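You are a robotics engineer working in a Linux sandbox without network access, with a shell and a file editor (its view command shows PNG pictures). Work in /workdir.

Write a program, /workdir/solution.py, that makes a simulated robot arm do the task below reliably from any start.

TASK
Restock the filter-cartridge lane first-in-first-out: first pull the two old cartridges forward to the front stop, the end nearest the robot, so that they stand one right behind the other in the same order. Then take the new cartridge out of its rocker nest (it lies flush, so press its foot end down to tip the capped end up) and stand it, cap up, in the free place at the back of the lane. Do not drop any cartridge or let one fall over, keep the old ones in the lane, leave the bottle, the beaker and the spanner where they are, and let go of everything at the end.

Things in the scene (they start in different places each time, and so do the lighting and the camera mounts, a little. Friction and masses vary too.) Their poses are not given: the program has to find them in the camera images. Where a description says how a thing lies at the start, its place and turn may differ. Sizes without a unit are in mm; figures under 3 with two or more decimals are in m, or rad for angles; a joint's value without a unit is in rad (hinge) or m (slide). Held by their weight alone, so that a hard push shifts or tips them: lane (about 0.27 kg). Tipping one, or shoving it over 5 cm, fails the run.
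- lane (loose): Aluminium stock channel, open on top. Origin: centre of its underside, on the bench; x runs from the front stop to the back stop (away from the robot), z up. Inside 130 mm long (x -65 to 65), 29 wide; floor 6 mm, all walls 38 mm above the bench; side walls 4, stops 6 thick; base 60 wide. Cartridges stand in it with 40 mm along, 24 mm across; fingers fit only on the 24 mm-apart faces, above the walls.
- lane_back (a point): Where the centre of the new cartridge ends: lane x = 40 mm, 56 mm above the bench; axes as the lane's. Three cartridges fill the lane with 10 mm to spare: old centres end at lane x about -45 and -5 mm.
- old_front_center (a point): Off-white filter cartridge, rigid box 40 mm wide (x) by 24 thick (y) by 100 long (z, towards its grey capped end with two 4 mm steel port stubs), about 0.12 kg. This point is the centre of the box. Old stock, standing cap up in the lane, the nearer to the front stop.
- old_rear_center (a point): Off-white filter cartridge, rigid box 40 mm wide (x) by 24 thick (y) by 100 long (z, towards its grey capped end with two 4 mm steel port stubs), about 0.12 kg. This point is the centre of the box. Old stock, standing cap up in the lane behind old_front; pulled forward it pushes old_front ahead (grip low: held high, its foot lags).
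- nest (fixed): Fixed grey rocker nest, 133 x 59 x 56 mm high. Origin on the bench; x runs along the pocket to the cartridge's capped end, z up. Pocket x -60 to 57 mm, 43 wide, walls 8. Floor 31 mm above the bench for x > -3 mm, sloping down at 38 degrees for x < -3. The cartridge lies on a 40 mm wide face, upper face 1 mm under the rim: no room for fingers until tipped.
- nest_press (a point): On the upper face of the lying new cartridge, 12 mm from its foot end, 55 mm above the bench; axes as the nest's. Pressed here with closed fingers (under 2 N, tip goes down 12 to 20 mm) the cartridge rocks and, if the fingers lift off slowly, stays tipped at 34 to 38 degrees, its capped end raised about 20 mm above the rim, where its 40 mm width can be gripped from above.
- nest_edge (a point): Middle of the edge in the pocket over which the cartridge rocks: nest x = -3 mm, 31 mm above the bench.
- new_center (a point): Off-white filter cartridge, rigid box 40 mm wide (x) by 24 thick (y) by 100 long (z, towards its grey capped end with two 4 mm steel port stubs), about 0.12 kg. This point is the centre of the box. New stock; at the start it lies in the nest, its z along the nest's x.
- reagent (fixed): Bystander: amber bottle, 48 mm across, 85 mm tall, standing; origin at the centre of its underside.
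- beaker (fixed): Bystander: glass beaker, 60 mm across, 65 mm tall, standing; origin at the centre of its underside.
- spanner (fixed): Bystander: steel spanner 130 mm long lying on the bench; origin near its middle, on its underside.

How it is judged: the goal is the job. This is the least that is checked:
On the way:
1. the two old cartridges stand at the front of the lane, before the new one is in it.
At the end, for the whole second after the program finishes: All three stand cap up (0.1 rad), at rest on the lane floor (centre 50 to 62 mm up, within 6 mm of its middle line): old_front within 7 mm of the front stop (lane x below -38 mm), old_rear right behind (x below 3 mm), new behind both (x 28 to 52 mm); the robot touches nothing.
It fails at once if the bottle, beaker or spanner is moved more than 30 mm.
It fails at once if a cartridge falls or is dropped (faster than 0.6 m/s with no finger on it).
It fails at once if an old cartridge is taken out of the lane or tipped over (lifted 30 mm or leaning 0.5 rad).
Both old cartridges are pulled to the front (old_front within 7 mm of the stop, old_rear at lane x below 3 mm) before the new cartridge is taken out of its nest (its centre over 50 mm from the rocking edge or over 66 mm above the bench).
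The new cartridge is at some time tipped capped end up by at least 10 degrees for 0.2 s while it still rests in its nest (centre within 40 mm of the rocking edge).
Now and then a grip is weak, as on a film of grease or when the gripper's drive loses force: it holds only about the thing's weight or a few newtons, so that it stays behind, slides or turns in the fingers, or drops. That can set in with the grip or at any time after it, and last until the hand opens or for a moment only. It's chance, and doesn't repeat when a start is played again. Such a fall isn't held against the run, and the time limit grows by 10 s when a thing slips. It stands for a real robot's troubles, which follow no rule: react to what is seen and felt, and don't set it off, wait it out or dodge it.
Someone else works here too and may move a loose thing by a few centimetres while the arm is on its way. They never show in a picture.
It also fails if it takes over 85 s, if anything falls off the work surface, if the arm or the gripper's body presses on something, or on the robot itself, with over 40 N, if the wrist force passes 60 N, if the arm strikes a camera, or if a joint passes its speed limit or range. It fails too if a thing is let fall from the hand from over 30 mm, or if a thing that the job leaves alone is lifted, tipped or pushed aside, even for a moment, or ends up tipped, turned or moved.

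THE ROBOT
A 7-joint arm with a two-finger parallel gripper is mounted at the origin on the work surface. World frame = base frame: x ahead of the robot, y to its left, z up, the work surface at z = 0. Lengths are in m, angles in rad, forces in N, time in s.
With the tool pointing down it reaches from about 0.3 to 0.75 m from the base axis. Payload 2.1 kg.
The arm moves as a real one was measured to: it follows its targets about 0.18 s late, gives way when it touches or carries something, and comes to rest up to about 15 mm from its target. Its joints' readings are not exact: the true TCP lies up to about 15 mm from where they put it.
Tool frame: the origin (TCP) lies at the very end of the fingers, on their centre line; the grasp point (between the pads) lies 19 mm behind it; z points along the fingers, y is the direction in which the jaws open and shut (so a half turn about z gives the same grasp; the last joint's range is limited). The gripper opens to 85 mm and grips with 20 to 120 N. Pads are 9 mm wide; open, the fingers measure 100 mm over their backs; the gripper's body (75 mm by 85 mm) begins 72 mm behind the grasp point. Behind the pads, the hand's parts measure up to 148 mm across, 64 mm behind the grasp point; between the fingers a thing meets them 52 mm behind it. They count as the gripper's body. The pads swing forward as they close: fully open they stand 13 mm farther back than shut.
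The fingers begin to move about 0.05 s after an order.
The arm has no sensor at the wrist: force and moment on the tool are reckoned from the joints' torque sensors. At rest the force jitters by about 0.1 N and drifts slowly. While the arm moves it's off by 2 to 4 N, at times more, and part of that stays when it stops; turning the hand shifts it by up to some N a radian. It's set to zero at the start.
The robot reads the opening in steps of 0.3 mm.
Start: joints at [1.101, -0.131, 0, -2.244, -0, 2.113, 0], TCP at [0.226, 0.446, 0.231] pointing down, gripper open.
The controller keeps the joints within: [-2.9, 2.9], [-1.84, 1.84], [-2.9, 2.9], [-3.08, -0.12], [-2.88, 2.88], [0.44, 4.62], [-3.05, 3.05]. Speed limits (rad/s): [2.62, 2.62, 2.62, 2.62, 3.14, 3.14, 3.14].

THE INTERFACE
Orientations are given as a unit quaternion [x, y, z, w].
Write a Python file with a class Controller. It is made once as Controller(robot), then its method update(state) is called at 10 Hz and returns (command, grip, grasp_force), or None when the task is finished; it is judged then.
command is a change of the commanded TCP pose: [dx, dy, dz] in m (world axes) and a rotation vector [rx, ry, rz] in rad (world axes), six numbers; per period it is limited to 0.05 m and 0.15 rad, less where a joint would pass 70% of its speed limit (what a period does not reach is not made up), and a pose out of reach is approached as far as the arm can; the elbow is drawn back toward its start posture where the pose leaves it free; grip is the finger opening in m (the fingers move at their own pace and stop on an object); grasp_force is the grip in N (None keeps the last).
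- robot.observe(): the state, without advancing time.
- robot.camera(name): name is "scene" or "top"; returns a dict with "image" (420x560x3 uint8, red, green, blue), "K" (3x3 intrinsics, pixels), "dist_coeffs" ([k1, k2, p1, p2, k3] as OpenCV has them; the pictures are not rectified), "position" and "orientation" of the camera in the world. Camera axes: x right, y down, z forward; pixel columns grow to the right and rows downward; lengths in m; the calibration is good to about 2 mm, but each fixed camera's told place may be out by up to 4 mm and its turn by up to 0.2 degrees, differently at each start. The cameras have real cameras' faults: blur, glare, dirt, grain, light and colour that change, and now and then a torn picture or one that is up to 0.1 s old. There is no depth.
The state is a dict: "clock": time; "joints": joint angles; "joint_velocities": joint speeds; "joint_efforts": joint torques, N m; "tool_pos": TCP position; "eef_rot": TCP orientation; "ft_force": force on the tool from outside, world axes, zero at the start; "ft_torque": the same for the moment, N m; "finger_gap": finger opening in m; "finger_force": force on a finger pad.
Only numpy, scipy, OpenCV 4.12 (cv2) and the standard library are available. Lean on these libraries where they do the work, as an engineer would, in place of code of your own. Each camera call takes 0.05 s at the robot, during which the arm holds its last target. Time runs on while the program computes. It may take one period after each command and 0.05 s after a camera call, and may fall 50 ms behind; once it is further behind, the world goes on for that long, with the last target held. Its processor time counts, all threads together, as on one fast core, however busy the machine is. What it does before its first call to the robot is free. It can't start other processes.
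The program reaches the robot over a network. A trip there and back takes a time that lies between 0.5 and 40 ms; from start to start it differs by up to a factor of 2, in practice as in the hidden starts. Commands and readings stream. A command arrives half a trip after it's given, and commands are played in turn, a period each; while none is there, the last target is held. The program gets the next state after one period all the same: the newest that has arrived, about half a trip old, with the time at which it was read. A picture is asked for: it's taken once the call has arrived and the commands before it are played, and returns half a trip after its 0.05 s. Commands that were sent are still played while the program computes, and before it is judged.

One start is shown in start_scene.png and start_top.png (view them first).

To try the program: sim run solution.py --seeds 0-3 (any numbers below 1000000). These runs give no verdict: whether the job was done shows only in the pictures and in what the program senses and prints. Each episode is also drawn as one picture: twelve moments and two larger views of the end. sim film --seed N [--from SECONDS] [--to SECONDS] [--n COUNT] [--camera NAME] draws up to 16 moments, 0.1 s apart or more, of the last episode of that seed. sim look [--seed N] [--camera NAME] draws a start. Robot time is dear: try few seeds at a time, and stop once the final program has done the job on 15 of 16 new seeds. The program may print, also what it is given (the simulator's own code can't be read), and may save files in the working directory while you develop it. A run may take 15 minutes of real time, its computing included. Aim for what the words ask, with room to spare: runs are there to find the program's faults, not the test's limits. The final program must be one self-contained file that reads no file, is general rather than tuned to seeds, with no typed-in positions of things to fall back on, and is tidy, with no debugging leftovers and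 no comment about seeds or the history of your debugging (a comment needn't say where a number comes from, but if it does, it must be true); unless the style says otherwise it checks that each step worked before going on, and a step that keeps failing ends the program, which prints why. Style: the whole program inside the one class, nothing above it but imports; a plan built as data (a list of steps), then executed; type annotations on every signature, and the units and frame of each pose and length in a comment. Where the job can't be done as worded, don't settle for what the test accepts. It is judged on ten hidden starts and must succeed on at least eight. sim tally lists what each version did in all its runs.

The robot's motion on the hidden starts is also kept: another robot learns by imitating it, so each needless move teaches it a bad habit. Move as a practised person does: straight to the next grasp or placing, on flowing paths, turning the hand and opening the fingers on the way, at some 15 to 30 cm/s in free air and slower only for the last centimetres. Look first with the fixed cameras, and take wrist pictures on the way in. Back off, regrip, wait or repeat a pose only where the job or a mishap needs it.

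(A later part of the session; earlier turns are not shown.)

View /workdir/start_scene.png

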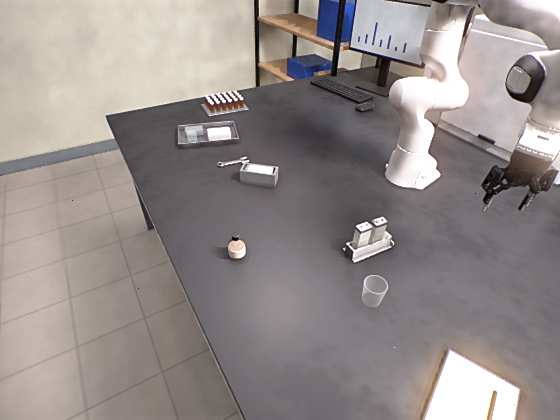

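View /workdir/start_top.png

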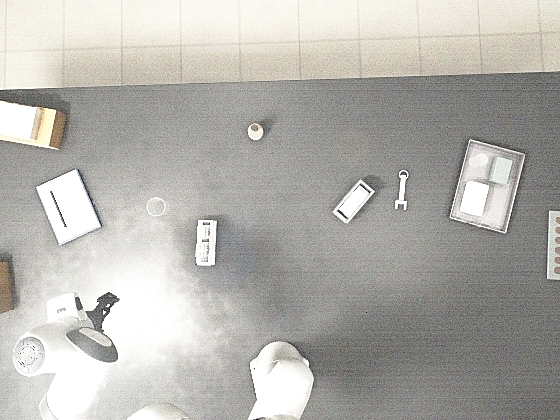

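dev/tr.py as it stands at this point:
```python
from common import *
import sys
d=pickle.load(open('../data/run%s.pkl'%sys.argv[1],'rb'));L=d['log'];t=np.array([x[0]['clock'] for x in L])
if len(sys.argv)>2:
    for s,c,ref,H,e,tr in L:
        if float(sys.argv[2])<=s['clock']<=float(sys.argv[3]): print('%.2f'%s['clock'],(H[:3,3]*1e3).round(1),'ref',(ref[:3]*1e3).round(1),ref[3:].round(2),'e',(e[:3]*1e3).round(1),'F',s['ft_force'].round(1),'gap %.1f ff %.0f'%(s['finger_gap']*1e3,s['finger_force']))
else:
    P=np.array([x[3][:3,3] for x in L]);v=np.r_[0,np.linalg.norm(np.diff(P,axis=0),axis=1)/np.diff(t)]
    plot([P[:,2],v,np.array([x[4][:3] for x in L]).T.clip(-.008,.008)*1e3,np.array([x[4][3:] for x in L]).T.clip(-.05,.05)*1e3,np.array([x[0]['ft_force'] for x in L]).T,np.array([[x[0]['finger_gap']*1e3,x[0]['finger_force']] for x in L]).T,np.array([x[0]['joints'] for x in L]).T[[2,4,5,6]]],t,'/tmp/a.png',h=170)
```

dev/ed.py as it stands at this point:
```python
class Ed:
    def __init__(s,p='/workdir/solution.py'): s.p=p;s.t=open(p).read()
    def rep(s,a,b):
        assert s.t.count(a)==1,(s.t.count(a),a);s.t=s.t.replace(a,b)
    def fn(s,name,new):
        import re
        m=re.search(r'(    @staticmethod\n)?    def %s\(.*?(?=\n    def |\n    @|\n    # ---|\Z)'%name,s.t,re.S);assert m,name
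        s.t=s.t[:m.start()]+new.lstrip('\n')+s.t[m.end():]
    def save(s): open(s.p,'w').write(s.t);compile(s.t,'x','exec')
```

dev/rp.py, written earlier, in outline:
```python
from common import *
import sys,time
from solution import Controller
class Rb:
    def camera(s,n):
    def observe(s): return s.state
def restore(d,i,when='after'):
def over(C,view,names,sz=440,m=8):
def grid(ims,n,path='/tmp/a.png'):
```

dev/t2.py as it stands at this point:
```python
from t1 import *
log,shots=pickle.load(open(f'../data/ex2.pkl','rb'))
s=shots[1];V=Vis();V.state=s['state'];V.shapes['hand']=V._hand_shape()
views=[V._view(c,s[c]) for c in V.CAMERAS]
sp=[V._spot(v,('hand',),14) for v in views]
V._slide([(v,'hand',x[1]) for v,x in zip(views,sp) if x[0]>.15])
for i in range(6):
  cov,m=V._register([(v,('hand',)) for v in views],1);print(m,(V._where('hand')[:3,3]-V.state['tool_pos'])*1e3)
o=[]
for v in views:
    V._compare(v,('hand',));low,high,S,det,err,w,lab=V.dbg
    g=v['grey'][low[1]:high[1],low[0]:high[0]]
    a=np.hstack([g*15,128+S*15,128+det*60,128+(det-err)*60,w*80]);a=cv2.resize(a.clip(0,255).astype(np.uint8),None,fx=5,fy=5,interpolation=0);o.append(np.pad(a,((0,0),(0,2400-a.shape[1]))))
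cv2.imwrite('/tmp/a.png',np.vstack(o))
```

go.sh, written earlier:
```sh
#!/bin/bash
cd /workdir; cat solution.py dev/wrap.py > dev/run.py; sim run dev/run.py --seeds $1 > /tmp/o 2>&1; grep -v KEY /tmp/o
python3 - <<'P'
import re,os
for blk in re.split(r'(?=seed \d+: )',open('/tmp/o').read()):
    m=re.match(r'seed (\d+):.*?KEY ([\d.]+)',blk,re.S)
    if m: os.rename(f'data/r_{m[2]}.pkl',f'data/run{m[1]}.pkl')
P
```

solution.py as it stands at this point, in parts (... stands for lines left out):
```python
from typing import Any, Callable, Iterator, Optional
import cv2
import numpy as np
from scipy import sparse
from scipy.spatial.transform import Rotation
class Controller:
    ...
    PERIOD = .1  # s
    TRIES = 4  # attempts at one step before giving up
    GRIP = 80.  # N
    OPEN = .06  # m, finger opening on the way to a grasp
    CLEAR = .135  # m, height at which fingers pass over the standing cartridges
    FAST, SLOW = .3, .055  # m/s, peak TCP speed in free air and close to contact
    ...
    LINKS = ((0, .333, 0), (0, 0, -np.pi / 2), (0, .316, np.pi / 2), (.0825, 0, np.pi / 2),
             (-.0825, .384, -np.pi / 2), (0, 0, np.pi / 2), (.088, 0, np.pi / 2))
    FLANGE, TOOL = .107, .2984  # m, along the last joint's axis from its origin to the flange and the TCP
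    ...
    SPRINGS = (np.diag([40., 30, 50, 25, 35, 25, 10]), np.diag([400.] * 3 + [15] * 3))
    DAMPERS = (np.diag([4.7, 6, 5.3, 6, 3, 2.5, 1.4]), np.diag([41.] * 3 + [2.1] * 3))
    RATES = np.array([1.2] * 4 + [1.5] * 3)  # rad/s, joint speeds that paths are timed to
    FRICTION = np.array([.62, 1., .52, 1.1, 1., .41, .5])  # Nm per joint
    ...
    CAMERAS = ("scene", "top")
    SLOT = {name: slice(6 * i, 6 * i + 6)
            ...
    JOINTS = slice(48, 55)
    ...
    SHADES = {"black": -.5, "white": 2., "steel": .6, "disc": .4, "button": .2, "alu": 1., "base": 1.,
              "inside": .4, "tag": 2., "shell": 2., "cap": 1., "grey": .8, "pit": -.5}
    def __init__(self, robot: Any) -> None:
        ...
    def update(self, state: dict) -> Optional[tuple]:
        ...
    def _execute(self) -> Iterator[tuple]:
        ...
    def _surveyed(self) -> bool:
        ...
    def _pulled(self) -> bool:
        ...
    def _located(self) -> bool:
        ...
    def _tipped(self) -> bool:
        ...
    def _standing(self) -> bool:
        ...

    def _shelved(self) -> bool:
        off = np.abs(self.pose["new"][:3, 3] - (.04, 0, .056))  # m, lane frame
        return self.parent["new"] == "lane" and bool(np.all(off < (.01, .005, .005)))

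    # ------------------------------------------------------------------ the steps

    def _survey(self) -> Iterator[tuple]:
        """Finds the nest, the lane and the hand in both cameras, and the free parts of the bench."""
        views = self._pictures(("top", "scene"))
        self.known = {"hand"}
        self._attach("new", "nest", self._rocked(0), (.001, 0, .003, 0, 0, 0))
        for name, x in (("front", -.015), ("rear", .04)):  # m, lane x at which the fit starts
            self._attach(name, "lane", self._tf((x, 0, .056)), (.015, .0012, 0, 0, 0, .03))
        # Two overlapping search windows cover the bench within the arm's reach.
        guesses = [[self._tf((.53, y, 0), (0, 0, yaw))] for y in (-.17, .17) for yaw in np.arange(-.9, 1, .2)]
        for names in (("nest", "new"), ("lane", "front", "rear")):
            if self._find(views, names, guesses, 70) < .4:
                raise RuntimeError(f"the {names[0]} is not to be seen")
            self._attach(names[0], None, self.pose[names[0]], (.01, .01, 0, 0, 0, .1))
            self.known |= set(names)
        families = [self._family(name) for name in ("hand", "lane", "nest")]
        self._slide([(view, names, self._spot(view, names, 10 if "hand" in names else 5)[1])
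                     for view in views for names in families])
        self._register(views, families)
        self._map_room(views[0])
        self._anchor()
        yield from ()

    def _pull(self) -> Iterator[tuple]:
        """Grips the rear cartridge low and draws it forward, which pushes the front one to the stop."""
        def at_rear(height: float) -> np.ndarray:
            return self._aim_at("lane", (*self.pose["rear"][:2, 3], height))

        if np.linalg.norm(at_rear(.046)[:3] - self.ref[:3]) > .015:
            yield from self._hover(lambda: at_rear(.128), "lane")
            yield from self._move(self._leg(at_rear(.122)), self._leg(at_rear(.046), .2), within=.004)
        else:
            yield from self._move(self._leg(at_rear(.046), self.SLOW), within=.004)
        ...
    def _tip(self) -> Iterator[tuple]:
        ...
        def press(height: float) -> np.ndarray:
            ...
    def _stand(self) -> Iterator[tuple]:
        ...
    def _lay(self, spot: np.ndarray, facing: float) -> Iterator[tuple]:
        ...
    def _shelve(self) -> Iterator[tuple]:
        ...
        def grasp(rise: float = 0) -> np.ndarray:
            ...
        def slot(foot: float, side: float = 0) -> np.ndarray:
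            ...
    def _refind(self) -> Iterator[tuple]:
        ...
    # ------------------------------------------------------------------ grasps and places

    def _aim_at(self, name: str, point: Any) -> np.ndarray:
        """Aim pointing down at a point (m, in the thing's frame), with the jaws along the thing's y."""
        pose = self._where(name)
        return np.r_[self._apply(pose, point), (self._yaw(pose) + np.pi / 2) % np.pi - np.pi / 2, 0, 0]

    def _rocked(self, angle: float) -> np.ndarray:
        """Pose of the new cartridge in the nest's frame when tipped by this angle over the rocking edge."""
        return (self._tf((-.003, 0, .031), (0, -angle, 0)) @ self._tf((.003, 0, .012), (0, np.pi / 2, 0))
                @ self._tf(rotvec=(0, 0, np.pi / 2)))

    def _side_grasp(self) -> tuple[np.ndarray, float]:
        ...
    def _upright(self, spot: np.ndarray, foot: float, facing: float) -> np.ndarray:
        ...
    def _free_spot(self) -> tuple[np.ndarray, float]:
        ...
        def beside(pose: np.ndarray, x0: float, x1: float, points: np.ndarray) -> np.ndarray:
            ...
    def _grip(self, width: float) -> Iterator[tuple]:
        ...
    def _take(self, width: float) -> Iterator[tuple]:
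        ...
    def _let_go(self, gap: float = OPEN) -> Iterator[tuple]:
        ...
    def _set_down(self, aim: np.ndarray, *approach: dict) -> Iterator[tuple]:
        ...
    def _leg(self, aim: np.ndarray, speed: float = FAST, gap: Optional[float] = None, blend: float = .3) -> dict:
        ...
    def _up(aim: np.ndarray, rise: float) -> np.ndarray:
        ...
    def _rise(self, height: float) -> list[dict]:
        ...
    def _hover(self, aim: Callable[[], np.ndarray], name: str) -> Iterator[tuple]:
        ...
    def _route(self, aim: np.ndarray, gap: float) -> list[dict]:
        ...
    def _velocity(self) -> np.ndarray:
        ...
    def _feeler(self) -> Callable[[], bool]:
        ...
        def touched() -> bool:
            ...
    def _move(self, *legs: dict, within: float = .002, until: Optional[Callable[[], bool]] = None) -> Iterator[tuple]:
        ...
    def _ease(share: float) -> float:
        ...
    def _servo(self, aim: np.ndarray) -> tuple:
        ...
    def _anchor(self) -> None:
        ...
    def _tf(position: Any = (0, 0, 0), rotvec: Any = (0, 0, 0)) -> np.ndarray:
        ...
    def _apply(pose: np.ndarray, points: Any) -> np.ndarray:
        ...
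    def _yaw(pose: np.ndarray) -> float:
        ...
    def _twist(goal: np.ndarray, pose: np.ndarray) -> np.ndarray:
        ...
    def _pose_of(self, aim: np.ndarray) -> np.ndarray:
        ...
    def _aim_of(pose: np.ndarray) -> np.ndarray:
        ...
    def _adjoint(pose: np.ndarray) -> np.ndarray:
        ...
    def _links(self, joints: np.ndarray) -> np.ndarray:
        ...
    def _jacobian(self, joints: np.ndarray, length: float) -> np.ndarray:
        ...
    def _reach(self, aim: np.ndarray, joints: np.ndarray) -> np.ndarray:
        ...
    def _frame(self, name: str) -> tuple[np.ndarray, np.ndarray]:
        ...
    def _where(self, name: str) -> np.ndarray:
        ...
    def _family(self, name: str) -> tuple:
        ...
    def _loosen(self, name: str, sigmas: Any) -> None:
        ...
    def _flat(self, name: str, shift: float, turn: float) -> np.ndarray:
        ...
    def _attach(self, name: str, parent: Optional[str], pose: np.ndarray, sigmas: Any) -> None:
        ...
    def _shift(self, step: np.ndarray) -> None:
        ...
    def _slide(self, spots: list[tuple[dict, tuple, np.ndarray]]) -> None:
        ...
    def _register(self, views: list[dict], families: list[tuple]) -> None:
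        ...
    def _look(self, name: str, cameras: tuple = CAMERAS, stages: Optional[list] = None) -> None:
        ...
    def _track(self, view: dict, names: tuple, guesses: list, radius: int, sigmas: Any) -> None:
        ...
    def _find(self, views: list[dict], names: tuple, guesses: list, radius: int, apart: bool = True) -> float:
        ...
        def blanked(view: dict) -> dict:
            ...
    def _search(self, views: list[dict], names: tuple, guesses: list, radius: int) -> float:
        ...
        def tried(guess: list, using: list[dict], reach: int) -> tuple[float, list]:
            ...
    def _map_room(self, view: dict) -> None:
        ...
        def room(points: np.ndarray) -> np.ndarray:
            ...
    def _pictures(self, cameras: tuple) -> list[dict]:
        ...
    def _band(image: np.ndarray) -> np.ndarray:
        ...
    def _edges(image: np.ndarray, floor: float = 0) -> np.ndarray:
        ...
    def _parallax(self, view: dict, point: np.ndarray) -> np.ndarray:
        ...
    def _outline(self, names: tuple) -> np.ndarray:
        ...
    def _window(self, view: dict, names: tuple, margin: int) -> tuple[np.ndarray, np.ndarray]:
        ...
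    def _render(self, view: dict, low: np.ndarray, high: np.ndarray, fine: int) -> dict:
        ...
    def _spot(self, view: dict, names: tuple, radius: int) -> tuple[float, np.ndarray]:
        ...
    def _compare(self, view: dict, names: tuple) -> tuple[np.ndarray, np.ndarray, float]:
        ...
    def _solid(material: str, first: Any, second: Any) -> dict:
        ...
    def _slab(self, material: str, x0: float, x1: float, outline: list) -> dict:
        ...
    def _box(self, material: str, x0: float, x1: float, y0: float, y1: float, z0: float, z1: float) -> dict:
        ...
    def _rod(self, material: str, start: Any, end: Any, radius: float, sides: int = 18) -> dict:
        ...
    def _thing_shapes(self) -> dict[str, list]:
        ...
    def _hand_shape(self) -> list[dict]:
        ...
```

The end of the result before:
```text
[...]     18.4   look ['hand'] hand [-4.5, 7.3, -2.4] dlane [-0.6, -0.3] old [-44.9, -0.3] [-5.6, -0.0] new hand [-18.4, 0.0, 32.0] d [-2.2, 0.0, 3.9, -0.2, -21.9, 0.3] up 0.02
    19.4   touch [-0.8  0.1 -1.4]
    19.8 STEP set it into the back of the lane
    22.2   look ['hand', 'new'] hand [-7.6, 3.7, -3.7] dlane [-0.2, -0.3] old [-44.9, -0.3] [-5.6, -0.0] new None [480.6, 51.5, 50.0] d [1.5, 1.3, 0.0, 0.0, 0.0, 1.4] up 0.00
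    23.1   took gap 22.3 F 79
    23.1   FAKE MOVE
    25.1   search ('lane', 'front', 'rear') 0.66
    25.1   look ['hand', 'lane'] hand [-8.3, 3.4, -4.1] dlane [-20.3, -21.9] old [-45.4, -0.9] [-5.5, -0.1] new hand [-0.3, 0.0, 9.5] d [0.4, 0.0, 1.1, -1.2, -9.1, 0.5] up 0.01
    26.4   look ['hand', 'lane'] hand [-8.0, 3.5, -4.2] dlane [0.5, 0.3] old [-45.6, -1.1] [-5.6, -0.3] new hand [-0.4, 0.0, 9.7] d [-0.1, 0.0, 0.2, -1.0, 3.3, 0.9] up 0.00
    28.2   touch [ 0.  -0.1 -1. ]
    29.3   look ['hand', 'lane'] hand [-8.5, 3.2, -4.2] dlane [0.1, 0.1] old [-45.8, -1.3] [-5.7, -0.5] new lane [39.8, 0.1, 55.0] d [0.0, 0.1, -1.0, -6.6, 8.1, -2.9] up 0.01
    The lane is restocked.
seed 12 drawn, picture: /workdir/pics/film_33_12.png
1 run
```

```bash
cd /workdir/dev; export OMP_NUM_THREADS=1 OPENBLAS_NUM_THREADS=1; echo '[[2,1.2,0.006,0.5]]'>inj.json; ./go.sh 13 | cut -c1-230; echo '[[1,1.0,0.006,0.5]]'>inj.json; ./go.sh 14| cut -c1-230; rm inj.json
```

```text
seed 13: ran (46.97 s, 2.12 s of it while the program computed)
  peaks (forces smoothed over 0.04 s; joint_speed as a share of its limit): {'wrist_N': 7.07, 'joint_speed': 0.62}
  printed:
    0.0 STEP find the lane and the nest
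    0.1   look ['hand', 'lane', 'nest'] hand [-6.8, 0.5, -5.6] dlane [466.8, 96.3] old [-16.5, 0.6] [44.2, -0.5] new nest [-2.0, 0.2, 43.0] d [-2.0, 0.2, 43.0, 1209.2, 1209.2, 1209.2] up 1.57
    0.1 STEP pull the old cartridges to the front
    3.6   look ['hand', 'lane'] hand [-6.6, 5.4, -4.8] dlane [-0.9, -1.0] old [-16.6, 0.4] [44.2, -0.6] new nest [-2.0, 0.2, 43.0] d [0.0, 0.0, 0.0, 0.0, 0.0, 0.0] up 1.57
    7.0   search ('front', 'rear') 0.52
    7.0   look ['hand', 'lane'] hand [-7.8, 4.0, -4.1] dlane [0.4, 0.1] old [-47.0, -0.3] [-4.4, 0.3] new nest [-2.0, 0.2, 43.0] d [-0.0, 0.0, 0.0, 0.0, 0.0, 0.0] up 1.57
    7.0 STEP tip the new cartridge up
    11.4   look ['hand', 'nest'] hand [-4.0, 10.2, -5.7] dlane [0.0, -0.1] old [-47.0, -0.3] [-4.4, 0.3] new nest [-10.9, 0.3, 39.8] d [-3.3, 0.3, -2.6, 0.0, 5.2, -0.0] up 0.95
    11.4 STEP stand it on the bench
    12.7   took gap 36.0 F 82
    16.4   look ['hand'] hand [-1.7, 9.2, -0.8] dlane [-0.6, 0.0] old [-47.0, -0.3] [-4.5, 0.2] new hand [-23.0, -0.0, 25.3] d [-1.5, -0.0, 0.3, -1.2, -27.9, 1.0] up 0.03
    17.6   touch [-0.6 -0.  -1.3]
    18.0 STEP set it into the back of the lane
    20.3   look ['hand', 'new'] hand [-7.3, 7.6, -4.1] dlane [-0.3, -0.4] old [-47.0, -0.3] [-4.5, 0.2] new None [550.0, -18.2, 50.0] d [0.6, 1.9, 0.0, 0.0, 0.0, -23.8] up 0.00
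    21.3   took gap 22.3 F 78
    22.5   INJECT 2 1.2 0.006 0.5
    22.6   WEAK 0.0
    23.2   search ('new',) 0.19
    23.2   look ['hand', 'lane'] hand [-7.9, 6.6, -4.0] dlane [0.1, 0.2] old [-46.6, -0.4] [-5.5, 0.2] new hand [1.2, 0.0, 7.3] d [0.9, 0.0, -0.8, 0.0, 0.2, 0.0] up 0.00
    23.5   touch [  0.7  -0.2 109.4]
    Mishap while trying to set it into the back of the lane: the cartridge slipped from the fingers.
    23.5 STEP find the slipped cartridge
    25.8   search ('new',) 0.68
    25.8   look ['new'] hand [-6.7, 3.6, -3.9] dlane [-0.0, -0.0] old [-46.6, -0.4] [-5.5, 0.2] new None [495.2, -5.6, 12.0] d [-54.8, 12.5, -38.0, 94.3, 2199.7, -2201.2] up 1.57
    25.8 STEP stand it on the bench
    28.8   look ['hand', 'new'] hand [-2.6, 10.1, 0.0] dlane [-0.2, 0.0] old [-46.6, -0.4] [-5.5, 0.2] new None [495.0, -5.3, 12.0] d [-0.1, 0.3, 0.0, 0.0, -0.0, -2.2] up 1.57
    30.1   took gap 36.8 F 81
    35.9   look ['hand'] hand [-1.3, 8.2, 0.6] dlane [-0.2, -0.1] old [-46.6, -0.4] [-5.5, 0.2] new hand [-28.8, 0.0, 13.8] d [-1.2, 0.0, -2.0, -1.9, -12.1, 0.9] up 0.01
    36.9   touch [-0.6  0.5 -0. ]
    37.3 STEP set it into the back of the lane
    39.8   look ['hand', 'new'] hand [-7.5, 7.4, -3.1] dlane [-0.1, -0.2] old [-46.6, -0.4] [-5.5, 0.2] new None [500.5, -27.8, 50.0] d [1.0, 1.7, 0.0, 0.0, 0.0, -14.7] up 0.00
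    40.7   took gap 22.3 F 78
    42.5   look ['hand', 'lane'] hand [-7.9, 6.6, -3.9] dlane [0.1, 0.1] old [-46.4, -0.4] [-5.7, 0.2] new hand [1.8, -0.0, 8.3] d [1.1, -0.0, 0.0, -0.7, 2.5, 1.0] up 0.00
    44.5   touch [ 0.2 -0.1 -0.2]
    45.6   look ['hand', 'lane'] hand [-8.3, 6.4, -3.7] dlane [-0.0, 0.2] old [-46.4, -0.4] [-5.8, 0.2] new lane [39.9, -0.0, 56.2] d [0.0, -0.0, 0.2, 0.5, -4.7, -20.6] up 0.00
    The lane is restocked.
seed 13 drawn, picture: /workdir/pics/film_34_13.png
1 run
seed 14: ran (37.71 s, 2.08 s of it while the program computed)
  peaks (forces smoothed over 0.04 s; joint_speed as a share of its limit): {'wrist_N': 4.47, 'joint_speed': 0.52}
  printed:
    0.0 STEP find the lane and the nest
    0.1   look ['hand', 'lane', 'nest'] hand [-8.0, 1.1, -4.2] dlane [631.8, 231.3] old [-12.5, 0.0] [38.9, 0.5] new nest [0.7, 0.2, 43.0] d [0.7, 0.2, 43.0, 1209.2, 1209.2, 1209.2] up 1.57
    0.1 STEP pull the old cartridges to the front
    3.8   look ['hand', 'lane'] hand [-7.8, 8.6, -5.3] dlane [-0.6, -0.9] old [-12.4, -0.2] [38.8, 0.4] new nest [0.7, 0.2, 43.0] d [0.0, -0.0, 0.0, 0.0, 0.0, 0.0] up 1.57
    7.3   search ('front', 'rear') 0.46
    7.3   look ['hand', 'lane'] hand [-8.8, 7.2, -4.9] dlane [0.6, 0.3] old [-45.2, 0.1] [-6.4, 0.6] new nest [0.7, 0.2, 43.0] d [-0.0, 0.0, 0.0, 0.0, 0.0, 0.0] up 1.57
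    7.3 STEP tip the new cartridge up
    13.4   look ['hand', 'nest'] hand [-1.6, 10.5, -4.6] dlane [0.0, 0.0] old [-45.2, 0.1] [-6.4, 0.6] new nest [-9.1, 0.3, 41.4] d [-1.5, 0.3, -1.1, 0.0, 3.5, -0.0] up 0.94
    13.4 STEP stand it on the bench
    14.7   took gap 36.5 F 81
    15.7   INJECT 1 1.0 0.006 0.5
    15.8   WEAK 21.4
    Mishap while trying to stand it on the bench: the cartridge slipped from the fingers.
    16.4 STEP find the slipped cartridge
    18.8   search ('new',) 0.74
    18.8   look ['new'] hand [-4.3, 6.2, -4.9] dlane [-0.0, -0.0] old [-45.2, 0.1] [-6.4, 0.6] new None [601.1, -112.0, 12.0] d [610.2, -112.3, -29.4, -279.7, 583.7, 863.6] up 1.57
    18.8 STEP stand it on the bench
    21.3   look ['hand', 'new'] hand [-5.2, 10.9, -5.1] dlane [-0.1, -0.4] old [-45.2, 0.1] [-6.4, 0.6] new None [601.2, -112.3, 12.0] d [0.1, -0.3, 0.0, -0.0, -0.0, 2.1] up 1.57
    22.6   took gap 36.5 F 82
    26.0   search ('new',) 0.72
    26.0   look ['hand'] hand [-1.3, 10.1, 3.7] dlane [-0.6, 0.1] old [-45.2, 0.1] [-6.4, 0.6] new hand [-31.2, 0.0, 9.6] d [-1.8, 0.0, -1.9, 0.0, -7.3, 0.5] up 0.01
    27.2   touch [-2.3 -0.1  0. ]
    27.6 STEP set it into the back of the lane
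    30.1   look ['hand', 'new'] hand [-7.4, 8.1, -3.9] dlane [0.0, -0.4] old [-45.2, 0.1] [-6.5, 0.6] new None [606.9, 81.7, 50.0] d [-0.9, 1.8, 0.0, 0.0, 0.0, -9.2] up 0.00
    31.1   took gap 22.3 F 79
    33.1   look ['hand', 'lane'] hand [-8.4, 8.3, -3.7] dlane [-0.1, -0.0] old [-46.8, -0.6] [-6.8, 0.7] new hand [0.2, 0.0, 9.1] d [-0.2, 0.0, 1.2, -2.0, -6.4, 0.9] up 0.01
    35.2   touch [-0.  -0.3  0. ]
    36.3   look ['hand', 'lane'] hand [-9.0, 8.1, -3.5] dlane [0.2, 0.0] old [-47.0, -0.7] [-7.0, 0.6] new lane [38.6, 0.4, 56.0] d [-0.4, 0.4, -0.0, 5.6, 14.1, -13.4] up 0.02
    The lane is restocked.
seed 14 drawn, picture: /workdir/pics/film_35_14.png
1 run
```

View /workdir/pics/film_35_14.png

```bash
cd /workdir/dev; export OMP_NUM_THREADS=1 OPENBLAS_NUM_THREADS=1; python3 tr.py 14; python3 tr.py 14 7 13.5
```

View /tmp/a.png

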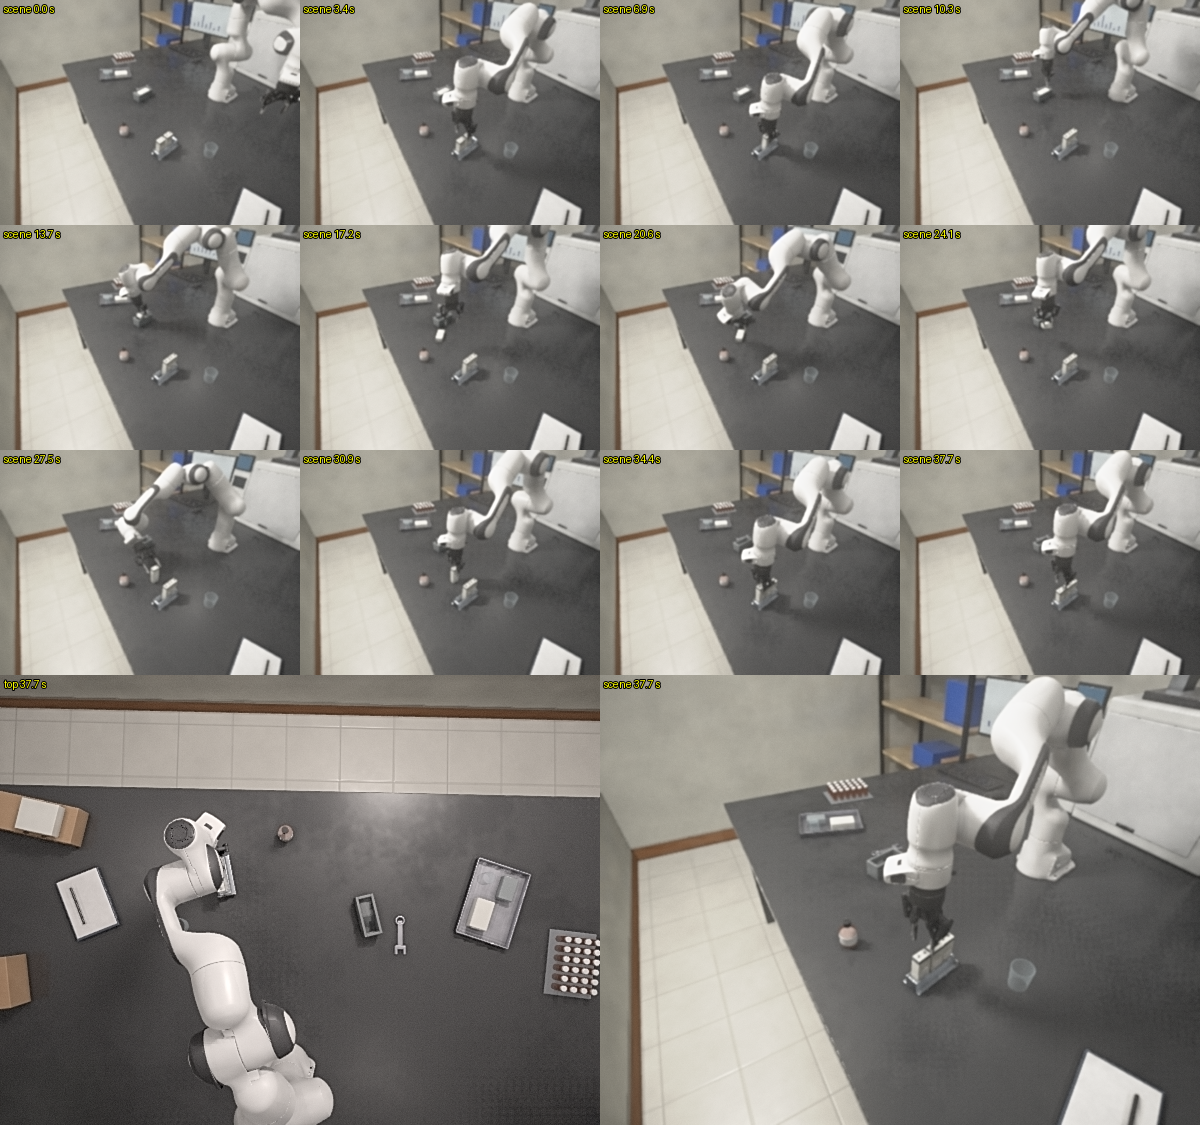

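```text
7.01 [625.9 229.   46.9] ref [624.7 229.   46.4] [ 0.22 -0.   -0.  ] e [0.3 0.3 0.7] F [-0.9  0.4 -0.4] gap 24.6 ff 0
7.11 [624.4 228.8  45.7] ref [624.7 229.   46.4] [ 0.22 -0.   -0.  ] e [1.2 0.1 1.1] F [-1.7  0.5 -1.8] gap 39.4 ff 0
7.21 [623.6 228.5  45.6] ref [623.6 228.5  51. ] [ 0.22 -0.    0.  ] e [-0.2  0.1 -0.6] F [-0.6 -0.6 -0.4] gap 54.4 ff 0
7.53 [624.3 228.3  46.9] ref [623.6 228.5  64.8] [ 0.22 -0.    0.  ] e [-0.7  0.2 -1.5] F [-0.9  0.7 -2.4] gap 60.1 ff 0
7.63 [624.2 228.3  48.1] ref [623.6 228.5  83.5] [ 0.22 -0.    0.  ] e [0.4 0.3 1. ] F [-1.   0.8 -3.8] gap 60.1 ff 0
7.73 [623.1 228.3  53.2] ref [623.6 228.3 103.3] [ 0.22 -0.    0.  ] e [1.2 0.2 4. ] F [-0.   1.4 -3.5] gap 60.1 ff 0
7.83 [622.6 228.4  65.1] ref [622.5 224.8 120.6] [ 0.22 -0.    0.  ] e [ 0.5 -0.3  4.3] F [-0.7  1.3 -2.1] gap 60.1 ff 0
7.93 [623.4 228.9  83.4] ref [620.1 217.4 131.8] [ 0.22 -0.    0.  ] e [-0.6 -0.8  1.3] F [ 0.6  2.  -3. ] gap 60.1 ff 0
8.03 [623.5 227.7 104. ] ref [616.6 206.4 133.9] [ 0.22 -0.    0.  ] e [-0.1 -0.1 -1.7] F [ 1.5  1.9 -1.6] gap 60.1 ff 0
8.13 [622.1 222.7 121.9] ref [612.1 192.  133.2] [ 0.22 -0.    0.  ] e [-0.2  0.8 -3.3] F [-0.6  2.9  0.5] gap 57.5 ff 0
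8.23 [620.1 214.4 132.1] ref [606.6 174.8 132.3] [ 0.23 -0.    0.  ] e [-0.1  1.  -3. ] F [-1.2  1.3 -0.7] gap 42.7 ff 0
8.33 [615.  202.6 134. ] ref [600.4 154.9 131.3] [ 0.23 -0.    0.  ] e [ 2.2  1.1 -0.2] F [-3.   3.5  1.7] gap 27.7 ff 0
8.43 [609.7 188.4 132.4] ref [593.4 132.8 130.2] [ 0.23 -0.    0.  ] e [1.7 0.1 1.8] F [-0.7  3.7 -0.9] gap 12.9 ff 0
8.53 [604.9 172.  130.5] ref [585.8 108.8 128.9] [ 0.23 -0.    0.  ] e [-0.2 -1.6  2. ] F [-1.1  2.5 -0.2] gap 0.3 ff 0
8.63 [599.9 152.7 129.5] ref [577.7  83.1 127.6] [ 0.23 -0.    0.  ] e [-1.3 -1.   1.1] F [-1.2  3.  -0.7] gap 0.0 ff 0
8.73 [593.6 130.1 129.2] ref [569.2  56.3 126.3] [ 0.23 -0.    0.  ] e [-1.2 -0.1 -0.2] F [-0.   2.7 -0.4] gap 0.0 ff 0
8.83 [586.  105.1 128.8] ref [560.4  28.5 124.9] [ 0.23 -0.    0.  ] e [-0.8  0.7 -0.7] F [0.2 4.7 0.2] gap 0.0 ff 0
8.93 [577.7  79.  127.8] ref [551.4   0.2 123.4] [ 0.24 -0.    0.  ] e [-0.5  0.8 -0.5] F [ 0.2  1.8 -1.5] gap 0.0 ff 0
9.03 [569.2  52.2 126.2] ref [542.4 -28.4 122. ] [ 0.24 -0.    0.  ] e [-0.6  0.4  0.2] F [ 1.7  2.5 -1. ] gap 0.0 ff 0
9.13 [560.5  24.7 124.4] ref [533.4 -56.8 120.6] [ 0.24 -0.    0.  ] e [-0.8  0.2  0.6] F [ 0.4  2.6 -1.4] gap 0.0 ff 0
9.23 [551.7  -3.3 122.7] ref [524.6 -84.8 119.1] [ 0.24 -0.    0.  ] e [-0.8 -0.1  0.7] F [ 0.7  1.6 -0.2] gap 0.0 ff 0
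9.33 [542.8 -31.4 121.3] ref [ 516.  -112.   117.8] [ 0.24 -0.    0.  ] e [-1.1 -0.2  0.2] F [-0.6  2.2  0.1] gap 0.0 ff 0
9.43 [533.9 -59.5 120.1] ref [ 507.7 -138.   116.5] [ 0.25 -0.    0.  ] e [-0.8 -0.6  0.2] F [ 0.9  2.  -0.7] gap 0.0 ff 0
9.53 [525.  -87.1 118.8] ref [ 500.  -162.6  115.2] [ 0.25 -0.    0.  ] e [-0.6 -0.6  0.2] F [-0.2  4.3 -1.8] gap 0.0 ff 0
9.63 [ 516.4 -113.7  117.4] ref [ 492.8 -185.4  114.1] [ 0.25 -0.    0.  ] e [-0.6 -1.2  0.5] F [ 1.   3.  -1.5] gap 0.0 ff 0
9.73 [ 508.2 -139.1  115.9] ref [ 486.3 -206.   113. ] [ 0.25 -0.    0.  ] e [-0.6 -1.3  0.8] F [0.  3.4 0.7] gap 0.0 ff 0
9.83 [ 500.5 -163.   115.1] ref [ 480.5 -224.1  112.1] [ 0.25 -0.    0.  ] e [-1.1 -1.7 -1.2] F [-0.3  2.2 -0.5] gap 0.0 ff 0
9.93 [ 493.1 -185.1  114.9] ref [ 475.7 -239.3  111.3] [ 0.25 -0.    0.  ] e [ 0.2 -2.1 -1.3] F [-0.5  1.9 -0.4] gap 0.0 ff 0
10.03 [ 485.6 -205.   113.7] ref [ 471.9 -251.4  110.7] [ 0.25 -0.    0.  ] e [ 1.5 -2.5 -0.2] F [ 1.   3.  -1.1] gap 0.0 ff 0
10.13 [ 479.2 -222.4  112.1] ref [ 469.2 -260.   107.1] [ 0.25 -0.    0.  ] e [ 1.7 -2.4  0.6] F [-1.3  0.1 -0.7] gap 0.0 ff 0
10.23 [ 474.5 -237.2  110.8] ref [ 467.7 -264.7   95.8] [ 0.25 -0.    0.  ] e [ 0.8 -2.3  0.7] F [ 0.2  1.6 -0.1] gap 0.0 ff 0
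10.33 [ 471.2 -248.7  109.3] ref [ 467.4 -265.6   81.4] [0.25 0.   0.  ] e [ 0.5 -2.6 -0.1] F [-0.6  0.8 -1.4] gap 0.0 ff 0
10.43 [ 468.6 -256.8  104.5] ref [ 467.4 -265.6   66.7] [0.25 0.   0.  ] e [ 0.9 -1.6 -2.4] F [-0.4  0.4  0.3] gap 0.0 ff 0
10.53 [ 467.3 -261.9   95. ] ref [ 467.4 -265.6   57. ] [0.25 0.   0.  ] e [ 0.2 -0.6 -3.2] F [-0.3  0.5  2. ] gap 0.0 ff 0
10.63 [ 467.4 -264.1   82. ] ref [ 467.4 -265.6   51.7] [0.25 0.   0.  ] e [ 0.1 -0.4 -2.2] F [-1.5  0.8  0.9] gap 0.0 ff 0
10.73 [ 467.4 -264.4   67.8] ref [ 467.4 -265.6   46.3] [0.25 0.   0.  ] e [ 0.2 -1.5  1.4] F [-0.6  0.8 -1.4] gap 0.0 ff 0
10.83 [ 467.2 -264.    56.3] ref [ 467.4 -265.6   41.9] [0.25 0.   0.  ] e [ 1.2 -2.   3.8] F [-2.7  0.3  2.4] gap 0.0 ff 2
10.93 [ 466.9 -263.8   48.9] ref [ 467.4 -265.6   39.3] [0.25 0.   0.  ] e [ 0.6 -1.5  2.6] F [1.3 2.5 1. ] gap 0.0 ff 0
11.03 [ 467.  -264.2   44.5] ref [ 467.4 -265.6   39. ] [0.25 0.   0.  ] e [ 0.2 -0.8  0.3] F [-0.6  2.6 -2.1] gap 0.0 ff 0
11.13 [ 467.2 -264.7   42.2] ref [ 467.4 -265.6   40.5] [0.25 0.   0.  ] e [ 0.1 -0.6 -1.4] F [-1.6  1.9 -1.6] gap 0.0 ff 0
11.23 [ 467.1 -264.9   41. ] ref [ 467.4 -265.6   44.2] [0.25 0.   0.  ] e [ 0.2 -0.7 -1.4] F [-1.8  1.6 -1.5] gap 0.0 ff 0
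11.33 [ 467.1 -264.8   40.8] ref [ 467.4 -265.6   49.3] [0.25 0.   0.  ] e [ 0.3 -0.6 -0.3] F [-1.4  0.8 -0.8] gap 0.0 ff 0
11.43 [ 467.3 -264.8   41.1] ref [ 467.4 -265.6   54.7] [0.25 0.   0.  ] e [-0.3 -0.6  2.3] F [-0.7  1.2 -2.1] gap 0.0 ff 0
11.53 [ 467.6 -264.8   43. ] ref [ 467.4 -265.6   59.6] [0.25 0.   0.  ] e [-0.3 -0.6  3.5] F [-1.2  0.2 -0.7] gap 0.0 ff 0
11.63 [ 467.4 -264.8   47.2] ref [ 467.5 -265.5   63. ] [0.25 0.   0.  ] e [ 0.2 -0.6  2.7] F [ 0.1  1.5 -1.7] gap 0.0 ff 0
11.73 [ 467.2 -264.9   53.4] ref [ 469.8 -264.9   64.7] [0.25 0.   0.03] e [ 0.4 -0.6  0.3] F [-0.8  0.6 -2.9] gap 0.0 ff 0
11.83 [ 467.1 -264.8   59.6] ref [ 474.6 -263.7   66.2] [0.25 0.   0.09] e [ 0.7 -0.7 -1.6] F [-1.   1.1 -2.5] gap 2.3 ff 0
11.93 [ 467.1 -264.7   63.5] ref [ 480.8 -262.1   68.2] [0.25 0.   0.17] e [ 2.6  0.2 -1.9] F [-2.7  1.3 -3.5] gap 17.1 ff 0
12.03 [ 468.9 -264.3   66.4] ref [ 487.2 -260.4   70.1] [0.25 0.   0.26] e [ 3.   1.  -3.7] F [-1.3  1.4 -2. ] gap 32.1 ff 0
12.13 [ 474.4 -263.1   69.2] ref [ 492.6 -259.    71.8] [0.25 0.   0.33] e [ 0.  -1.1 -3.4] F [-3.7  0.5 -0.3] gap 47.1 ff 0
12.23 [ 482.6 -260.6   71.1] ref [ 495.9 -258.2   72.8] [0.25 0.   0.37] e [-2.8 -2.6 -2.1] F [-0.8  1.2 -1.3] gap 59.8 ff 0
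12.33 [ 490.3 -258.1   71.7] ref [ 496.5 -258.    73. ] [0.25 0.   0.38] e [-3.3 -2.9  0.3] F [-1.   0.8 -0.4] gap 60.1 ff 0
12.43 [ 495.5 -255.9   70.7] ref [ 496.5 -258.    73. ] [0.25 0.   0.38] e [-2.8 -4.2  3.4] F [0.3 1.5 0.1] gap 60.1 ff 0
12.53 [ 497.7 -253.9   68.6] ref [ 496.5 -258.    73. ] [0.25 0.   0.38] e [-1.8 -5.5  6. ] F [ 0.6  1.2 -1. ] gap 60.1 ff 0
12.63 [ 496.8 -253.7   68.1] ref [ 496.5 -258.    73. ] [0.25 0.   0.38] e [ 1.  -3.4  3.6] F [ 0.1  1.  -0.5] gap 60.1 ff 0
12.73 [ 496.  -255.4   70.9] ref [ 496.5 -258.    73. ] [0.25 0.   0.38] e [ 0.1 -0.6 -1.2] F [-0.6  3.1 -0.8] gap 60.1 ff 0
12.83 [ 497.3 -257.2   73.6] ref [ 496.5 -258.    73. ] [0.25 0.   0.38] e [-2.4  0.4 -2.3] F [-2.3  2.4  0.3] gap 60.1 ff 0
12.93 [ 498.1 -257.8   74.3] ref [ 496.5 -258.    73. ] [0.25 0.   0.38] e [-1.1 -0.  -1. ] F [-2.3  3.8 -0.2] gap 60.1 ff 0
13.03 [ 498.  -257.9   74.3] ref [ 496.5 -258.    73. ] [0.25 0.   0.38] e [-1.3  0.2 -1.3] F [-2.4  3.3 -0.2] gap 60.1 ff 0
13.13 [ 498.  -258.    74.3] ref [ 496.5 -258.    73. ] [0.25 0.   0.38] e [-1.4  0.3 -1.5] F [-2.2  3.8 -0.4] gap 60.1 ff 0
13.23 [ 498.1 -258.2   74.1] ref [ 502.6 -256.9   73.3] [ 0.25 -0.    0.38] e [-0.   0.1  0. ] F [-2.1  4.  -0.2] gap 60.1 ff 0
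```

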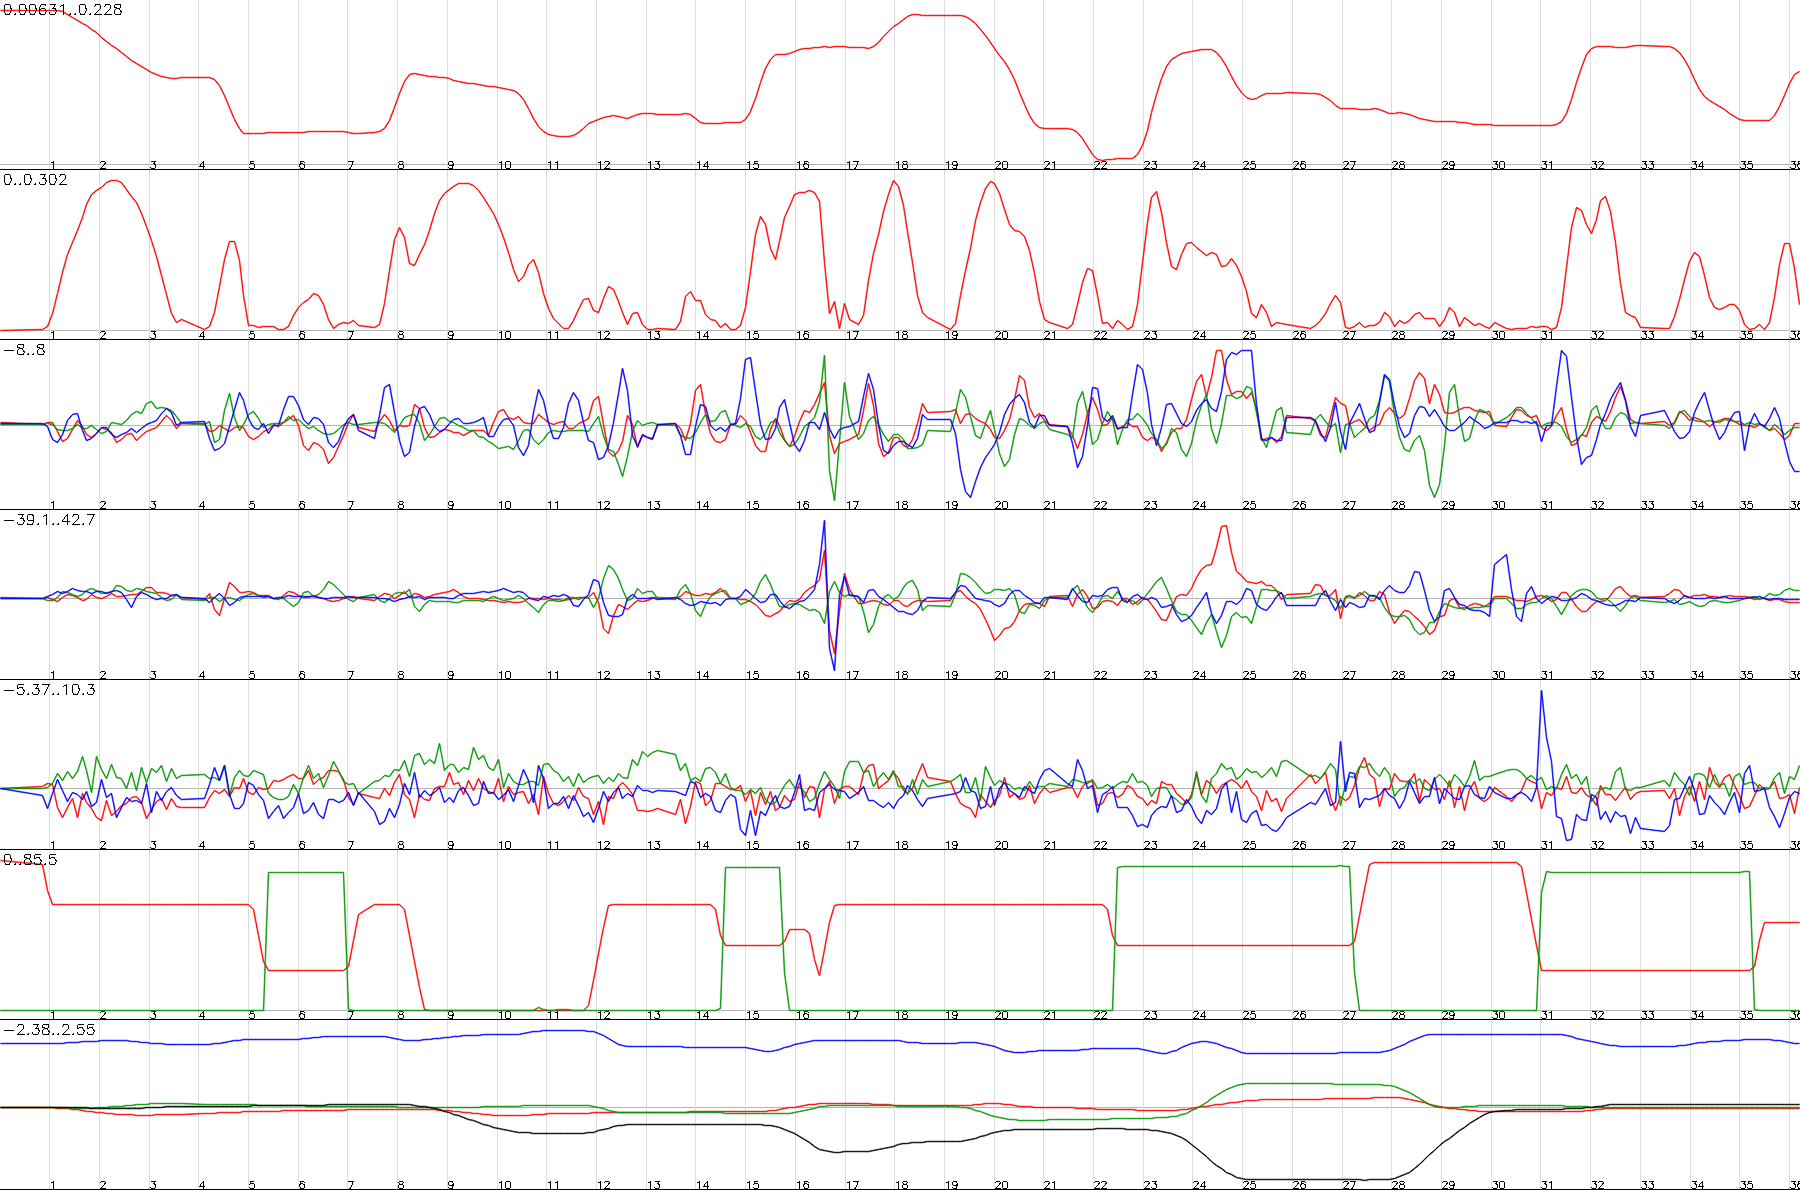

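```bash
cd /workdir/dev; export OMP_NUM_THREADS=1 OPENBLAS_NUM_THREADS=1; cp ../solution.py v5.py; python3 - <<'P'
from ed import Ed
e=Ed()
e.fn('_survey','''
    def _survey(self) -> Iterator[tuple]:
        """Finds the nest, the lane and the hand in both cameras, and the free parts of the bench."""
        views = self._pictures(("top", "scene"))
        self.known = {"hand"}
        self._attach("new", "nest", self._rocked(0), (.001, 0, .003, 0, 0, 0))
        # Two overlapping search windows (centres in m, world frame) cover the bench within the arm's reach.
        guesses = [[self._tf((.53, y, 0), (0, 0, yaw))] for y in (-.17, .17) for yaw in np.arange(-.9, 1, .2)]
        for names in (("nest", "new"), ("lane",)):
            if self._find(views, names, guesses, 70) < .3:
                raise RuntimeError(f"the {names[0]} is not to be seen")
            self._attach(names[0], None, self.pose[names[0]], (.01, .01, 0, 0, 0, .1))
            self.known |= set(names)
        places = np.linspace(-.045, .045, 19)  # m, lane x that a cartridge's centre can have
        pairs = [[self._in_lane(front), self._in_lane(rear)] for front in places for rear in places if rear > front + .039]
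        for name, pose in zip(("front", "rear"), pairs[0]):
            self._attach(name, "lane", pose, (.01, .0012, 0, 0, 0, .03))
            self.known.add(name)
        self._search(views, ("front", "rear"), pairs, 2)
        families = [self._family(name) for name in ("hand", "lane", "nest")]
        self._slide([(view, names, self._spot(view, names, 10 if "hand" in names else 5)[1])
                     for view in views for names in families])
        self._register(views, families)
        self._map_room(views[0])
        self._anchor()
        yield from ()
''')
e.rep('''    def _rocked(self''','''    def _in_lane(self, x: float) -> np.ndarray:
        """Pose, in the lane's frame, of a cartridge that stands on its floor at this x (m)."""
        return self._tf((x, 0, .056))

    def _rocked(self''')
e.save()
P
cat > t2.py <<'P'
from rp import *
import v5
for i in range(16):
    d=load(i);o=[]
    for K in (v5.Controller,Controller):
        r=Rb();r.state=d['state'];r.shots=[(c,s) for c in('top','scene') for s in d[c]];r.n={};C=K(r);C.state=r.state
        sc=[];f=C._search;C._search=lambda *a:(sc.append(f(*a)),sc[-1])[1]
        t=time.process_time()
        try:list(C._survey())
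        except RuntimeError as m:print(m)
        t=time.process_time()-t
        o.append(np.r_[C.pose['lane'][:2,3],C._yaw(C.pose['lane']),C.pose['front'][0,3],C.pose['rear'][0,3]]*1e3);o.append((np.round(sc,2),round(t,2)))
    print(i,o[0].round(1),(o[2]-o[0]).round(1),o[1],o[3])
P
python3 t2.py
```

```text
0 [ 659.4  -79.5 -291.8  -20.7   44.1] [ 0.8 -0.4 -0.7 -0.7 -0.6] (array([0.69, 0.73]), 0.98) (array([0.69, 0.71, 0.81]), 1.06)
1 [533.1 157.3 268.  -11.5  34.6] [-0.3 -0.2 -0.7  0.4  0.5] (array([0.81, 0.61]), 0.65) (array([0.81, 0.65, 0.55]), 1.04)
2 [ 564.7  -93.7 -245.2  -13.7   40.3] [ 0.   0.2 -0.1  0.   0. ] (array([0.77, 0.76]), 0.65) (array([0.77, 0.63, 0.7 ]), 0.91)
3 [569.1 218.3  52.7 -14.2  34.7] [ 0.   0.1 -0.4 -0.1 -0.1] (array([0.86, 0.69]), 0.71) (array([0.86, 0.63, 0.6 ]), 0.88)
4 [ 627.7 -173.7 -257.9  -10.5   40.2] [-0.2 -0.4 -0.4  0.  -0. ] (array([0.76, 0.65]), 0.72) (array([0.76, 0.66, 0.53]), 0.92)
5 [ 463.    78.3 -130.5  -10.2   43.3] [-0.6  0.4  0.6  1.   1.1] (array([0.72, 0.64]), 0.53) (array([0.72, 0.57, 0.57]), 0.91)
6 [640.6 -84.1 -76.1 -10.6  35.4] [ 0.1 -0.5 -0.9  0.4 -1. ] (array([0.67, 0.53]), 0.65) (array([0.67, 0.59, 0.51]), 0.89)
7 [ 407.4  270.7 -161.1  -16.2   38.5] [ 0.1 -0.1 -0.1 -0.   0. ] (array([0.76, 0.68]), 0.89) (array([0.76, 0.58, 0.63]), 1.11)
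8 [599.  -55.3 172.6 -18.8  39.7] [ 0.3 -0.6 -2.  -0.4 -0.3] (array([0.75, 0.61]), 0.72) (array([0.75, 0.61, 0.48]), 1.02)
9 [471.4 131.6 160.5 -11.8  37.7] [ 0.9 -0.7  3.5 -0.5 -0.4] (array([0.7 , 0.55]), 0.6) (array([0.7 , 0.46, 0.49]), 0.89)
10 [ 625.8 -107.9 -217.4  -13.    43.1] [-1.2  0.7 -0.2  1.4  1.5] (array([0.84, 0.75]), 0.74) (array([0.84, 0.66, 0.68]), 0.82)
11 [ 457.6  -73.3 -275.8  -17.5   40.7] [-0.2 -0.2 -0.8  0.1  0.6] (array([0.74, 0.62]), 0.68) (array([0.74, 0.61, 0.48]), 0.86)
12 [ 444.9  179.  -195.9  -19.4   41.9] [-0.  -0.1  0.  -0.1 -0. ] (array([0.73, 0.55]), 0.59) (array([0.73, 0.55, 0.49]), 0.82)
13 [ 466.9   96.3 -143.   -16.5   44.2] [ 0.1 -0.3  0.7  0.3 -0.1] (array([0.75, 0.63]), 0.67) (array([0.75, 0.54, 0.57]), 0.85)
14 [631.7 231.3 221.2 -12.5  38.9] [-0.9 -0.3  0.5  0.8  0.9] (array([0.66, 0.55]), 0.59) (array([0.66, 0.53, 0.46]), 0.87)
15 [ 499.1 -260.5 -281.1   -9.4   43.2] [-0.6  0.2  0.9  0.4  0.4] (array([0.8 , 0.62]), 0.63) (array([0.8 , 0.54, 0.56]), 0.87)
```

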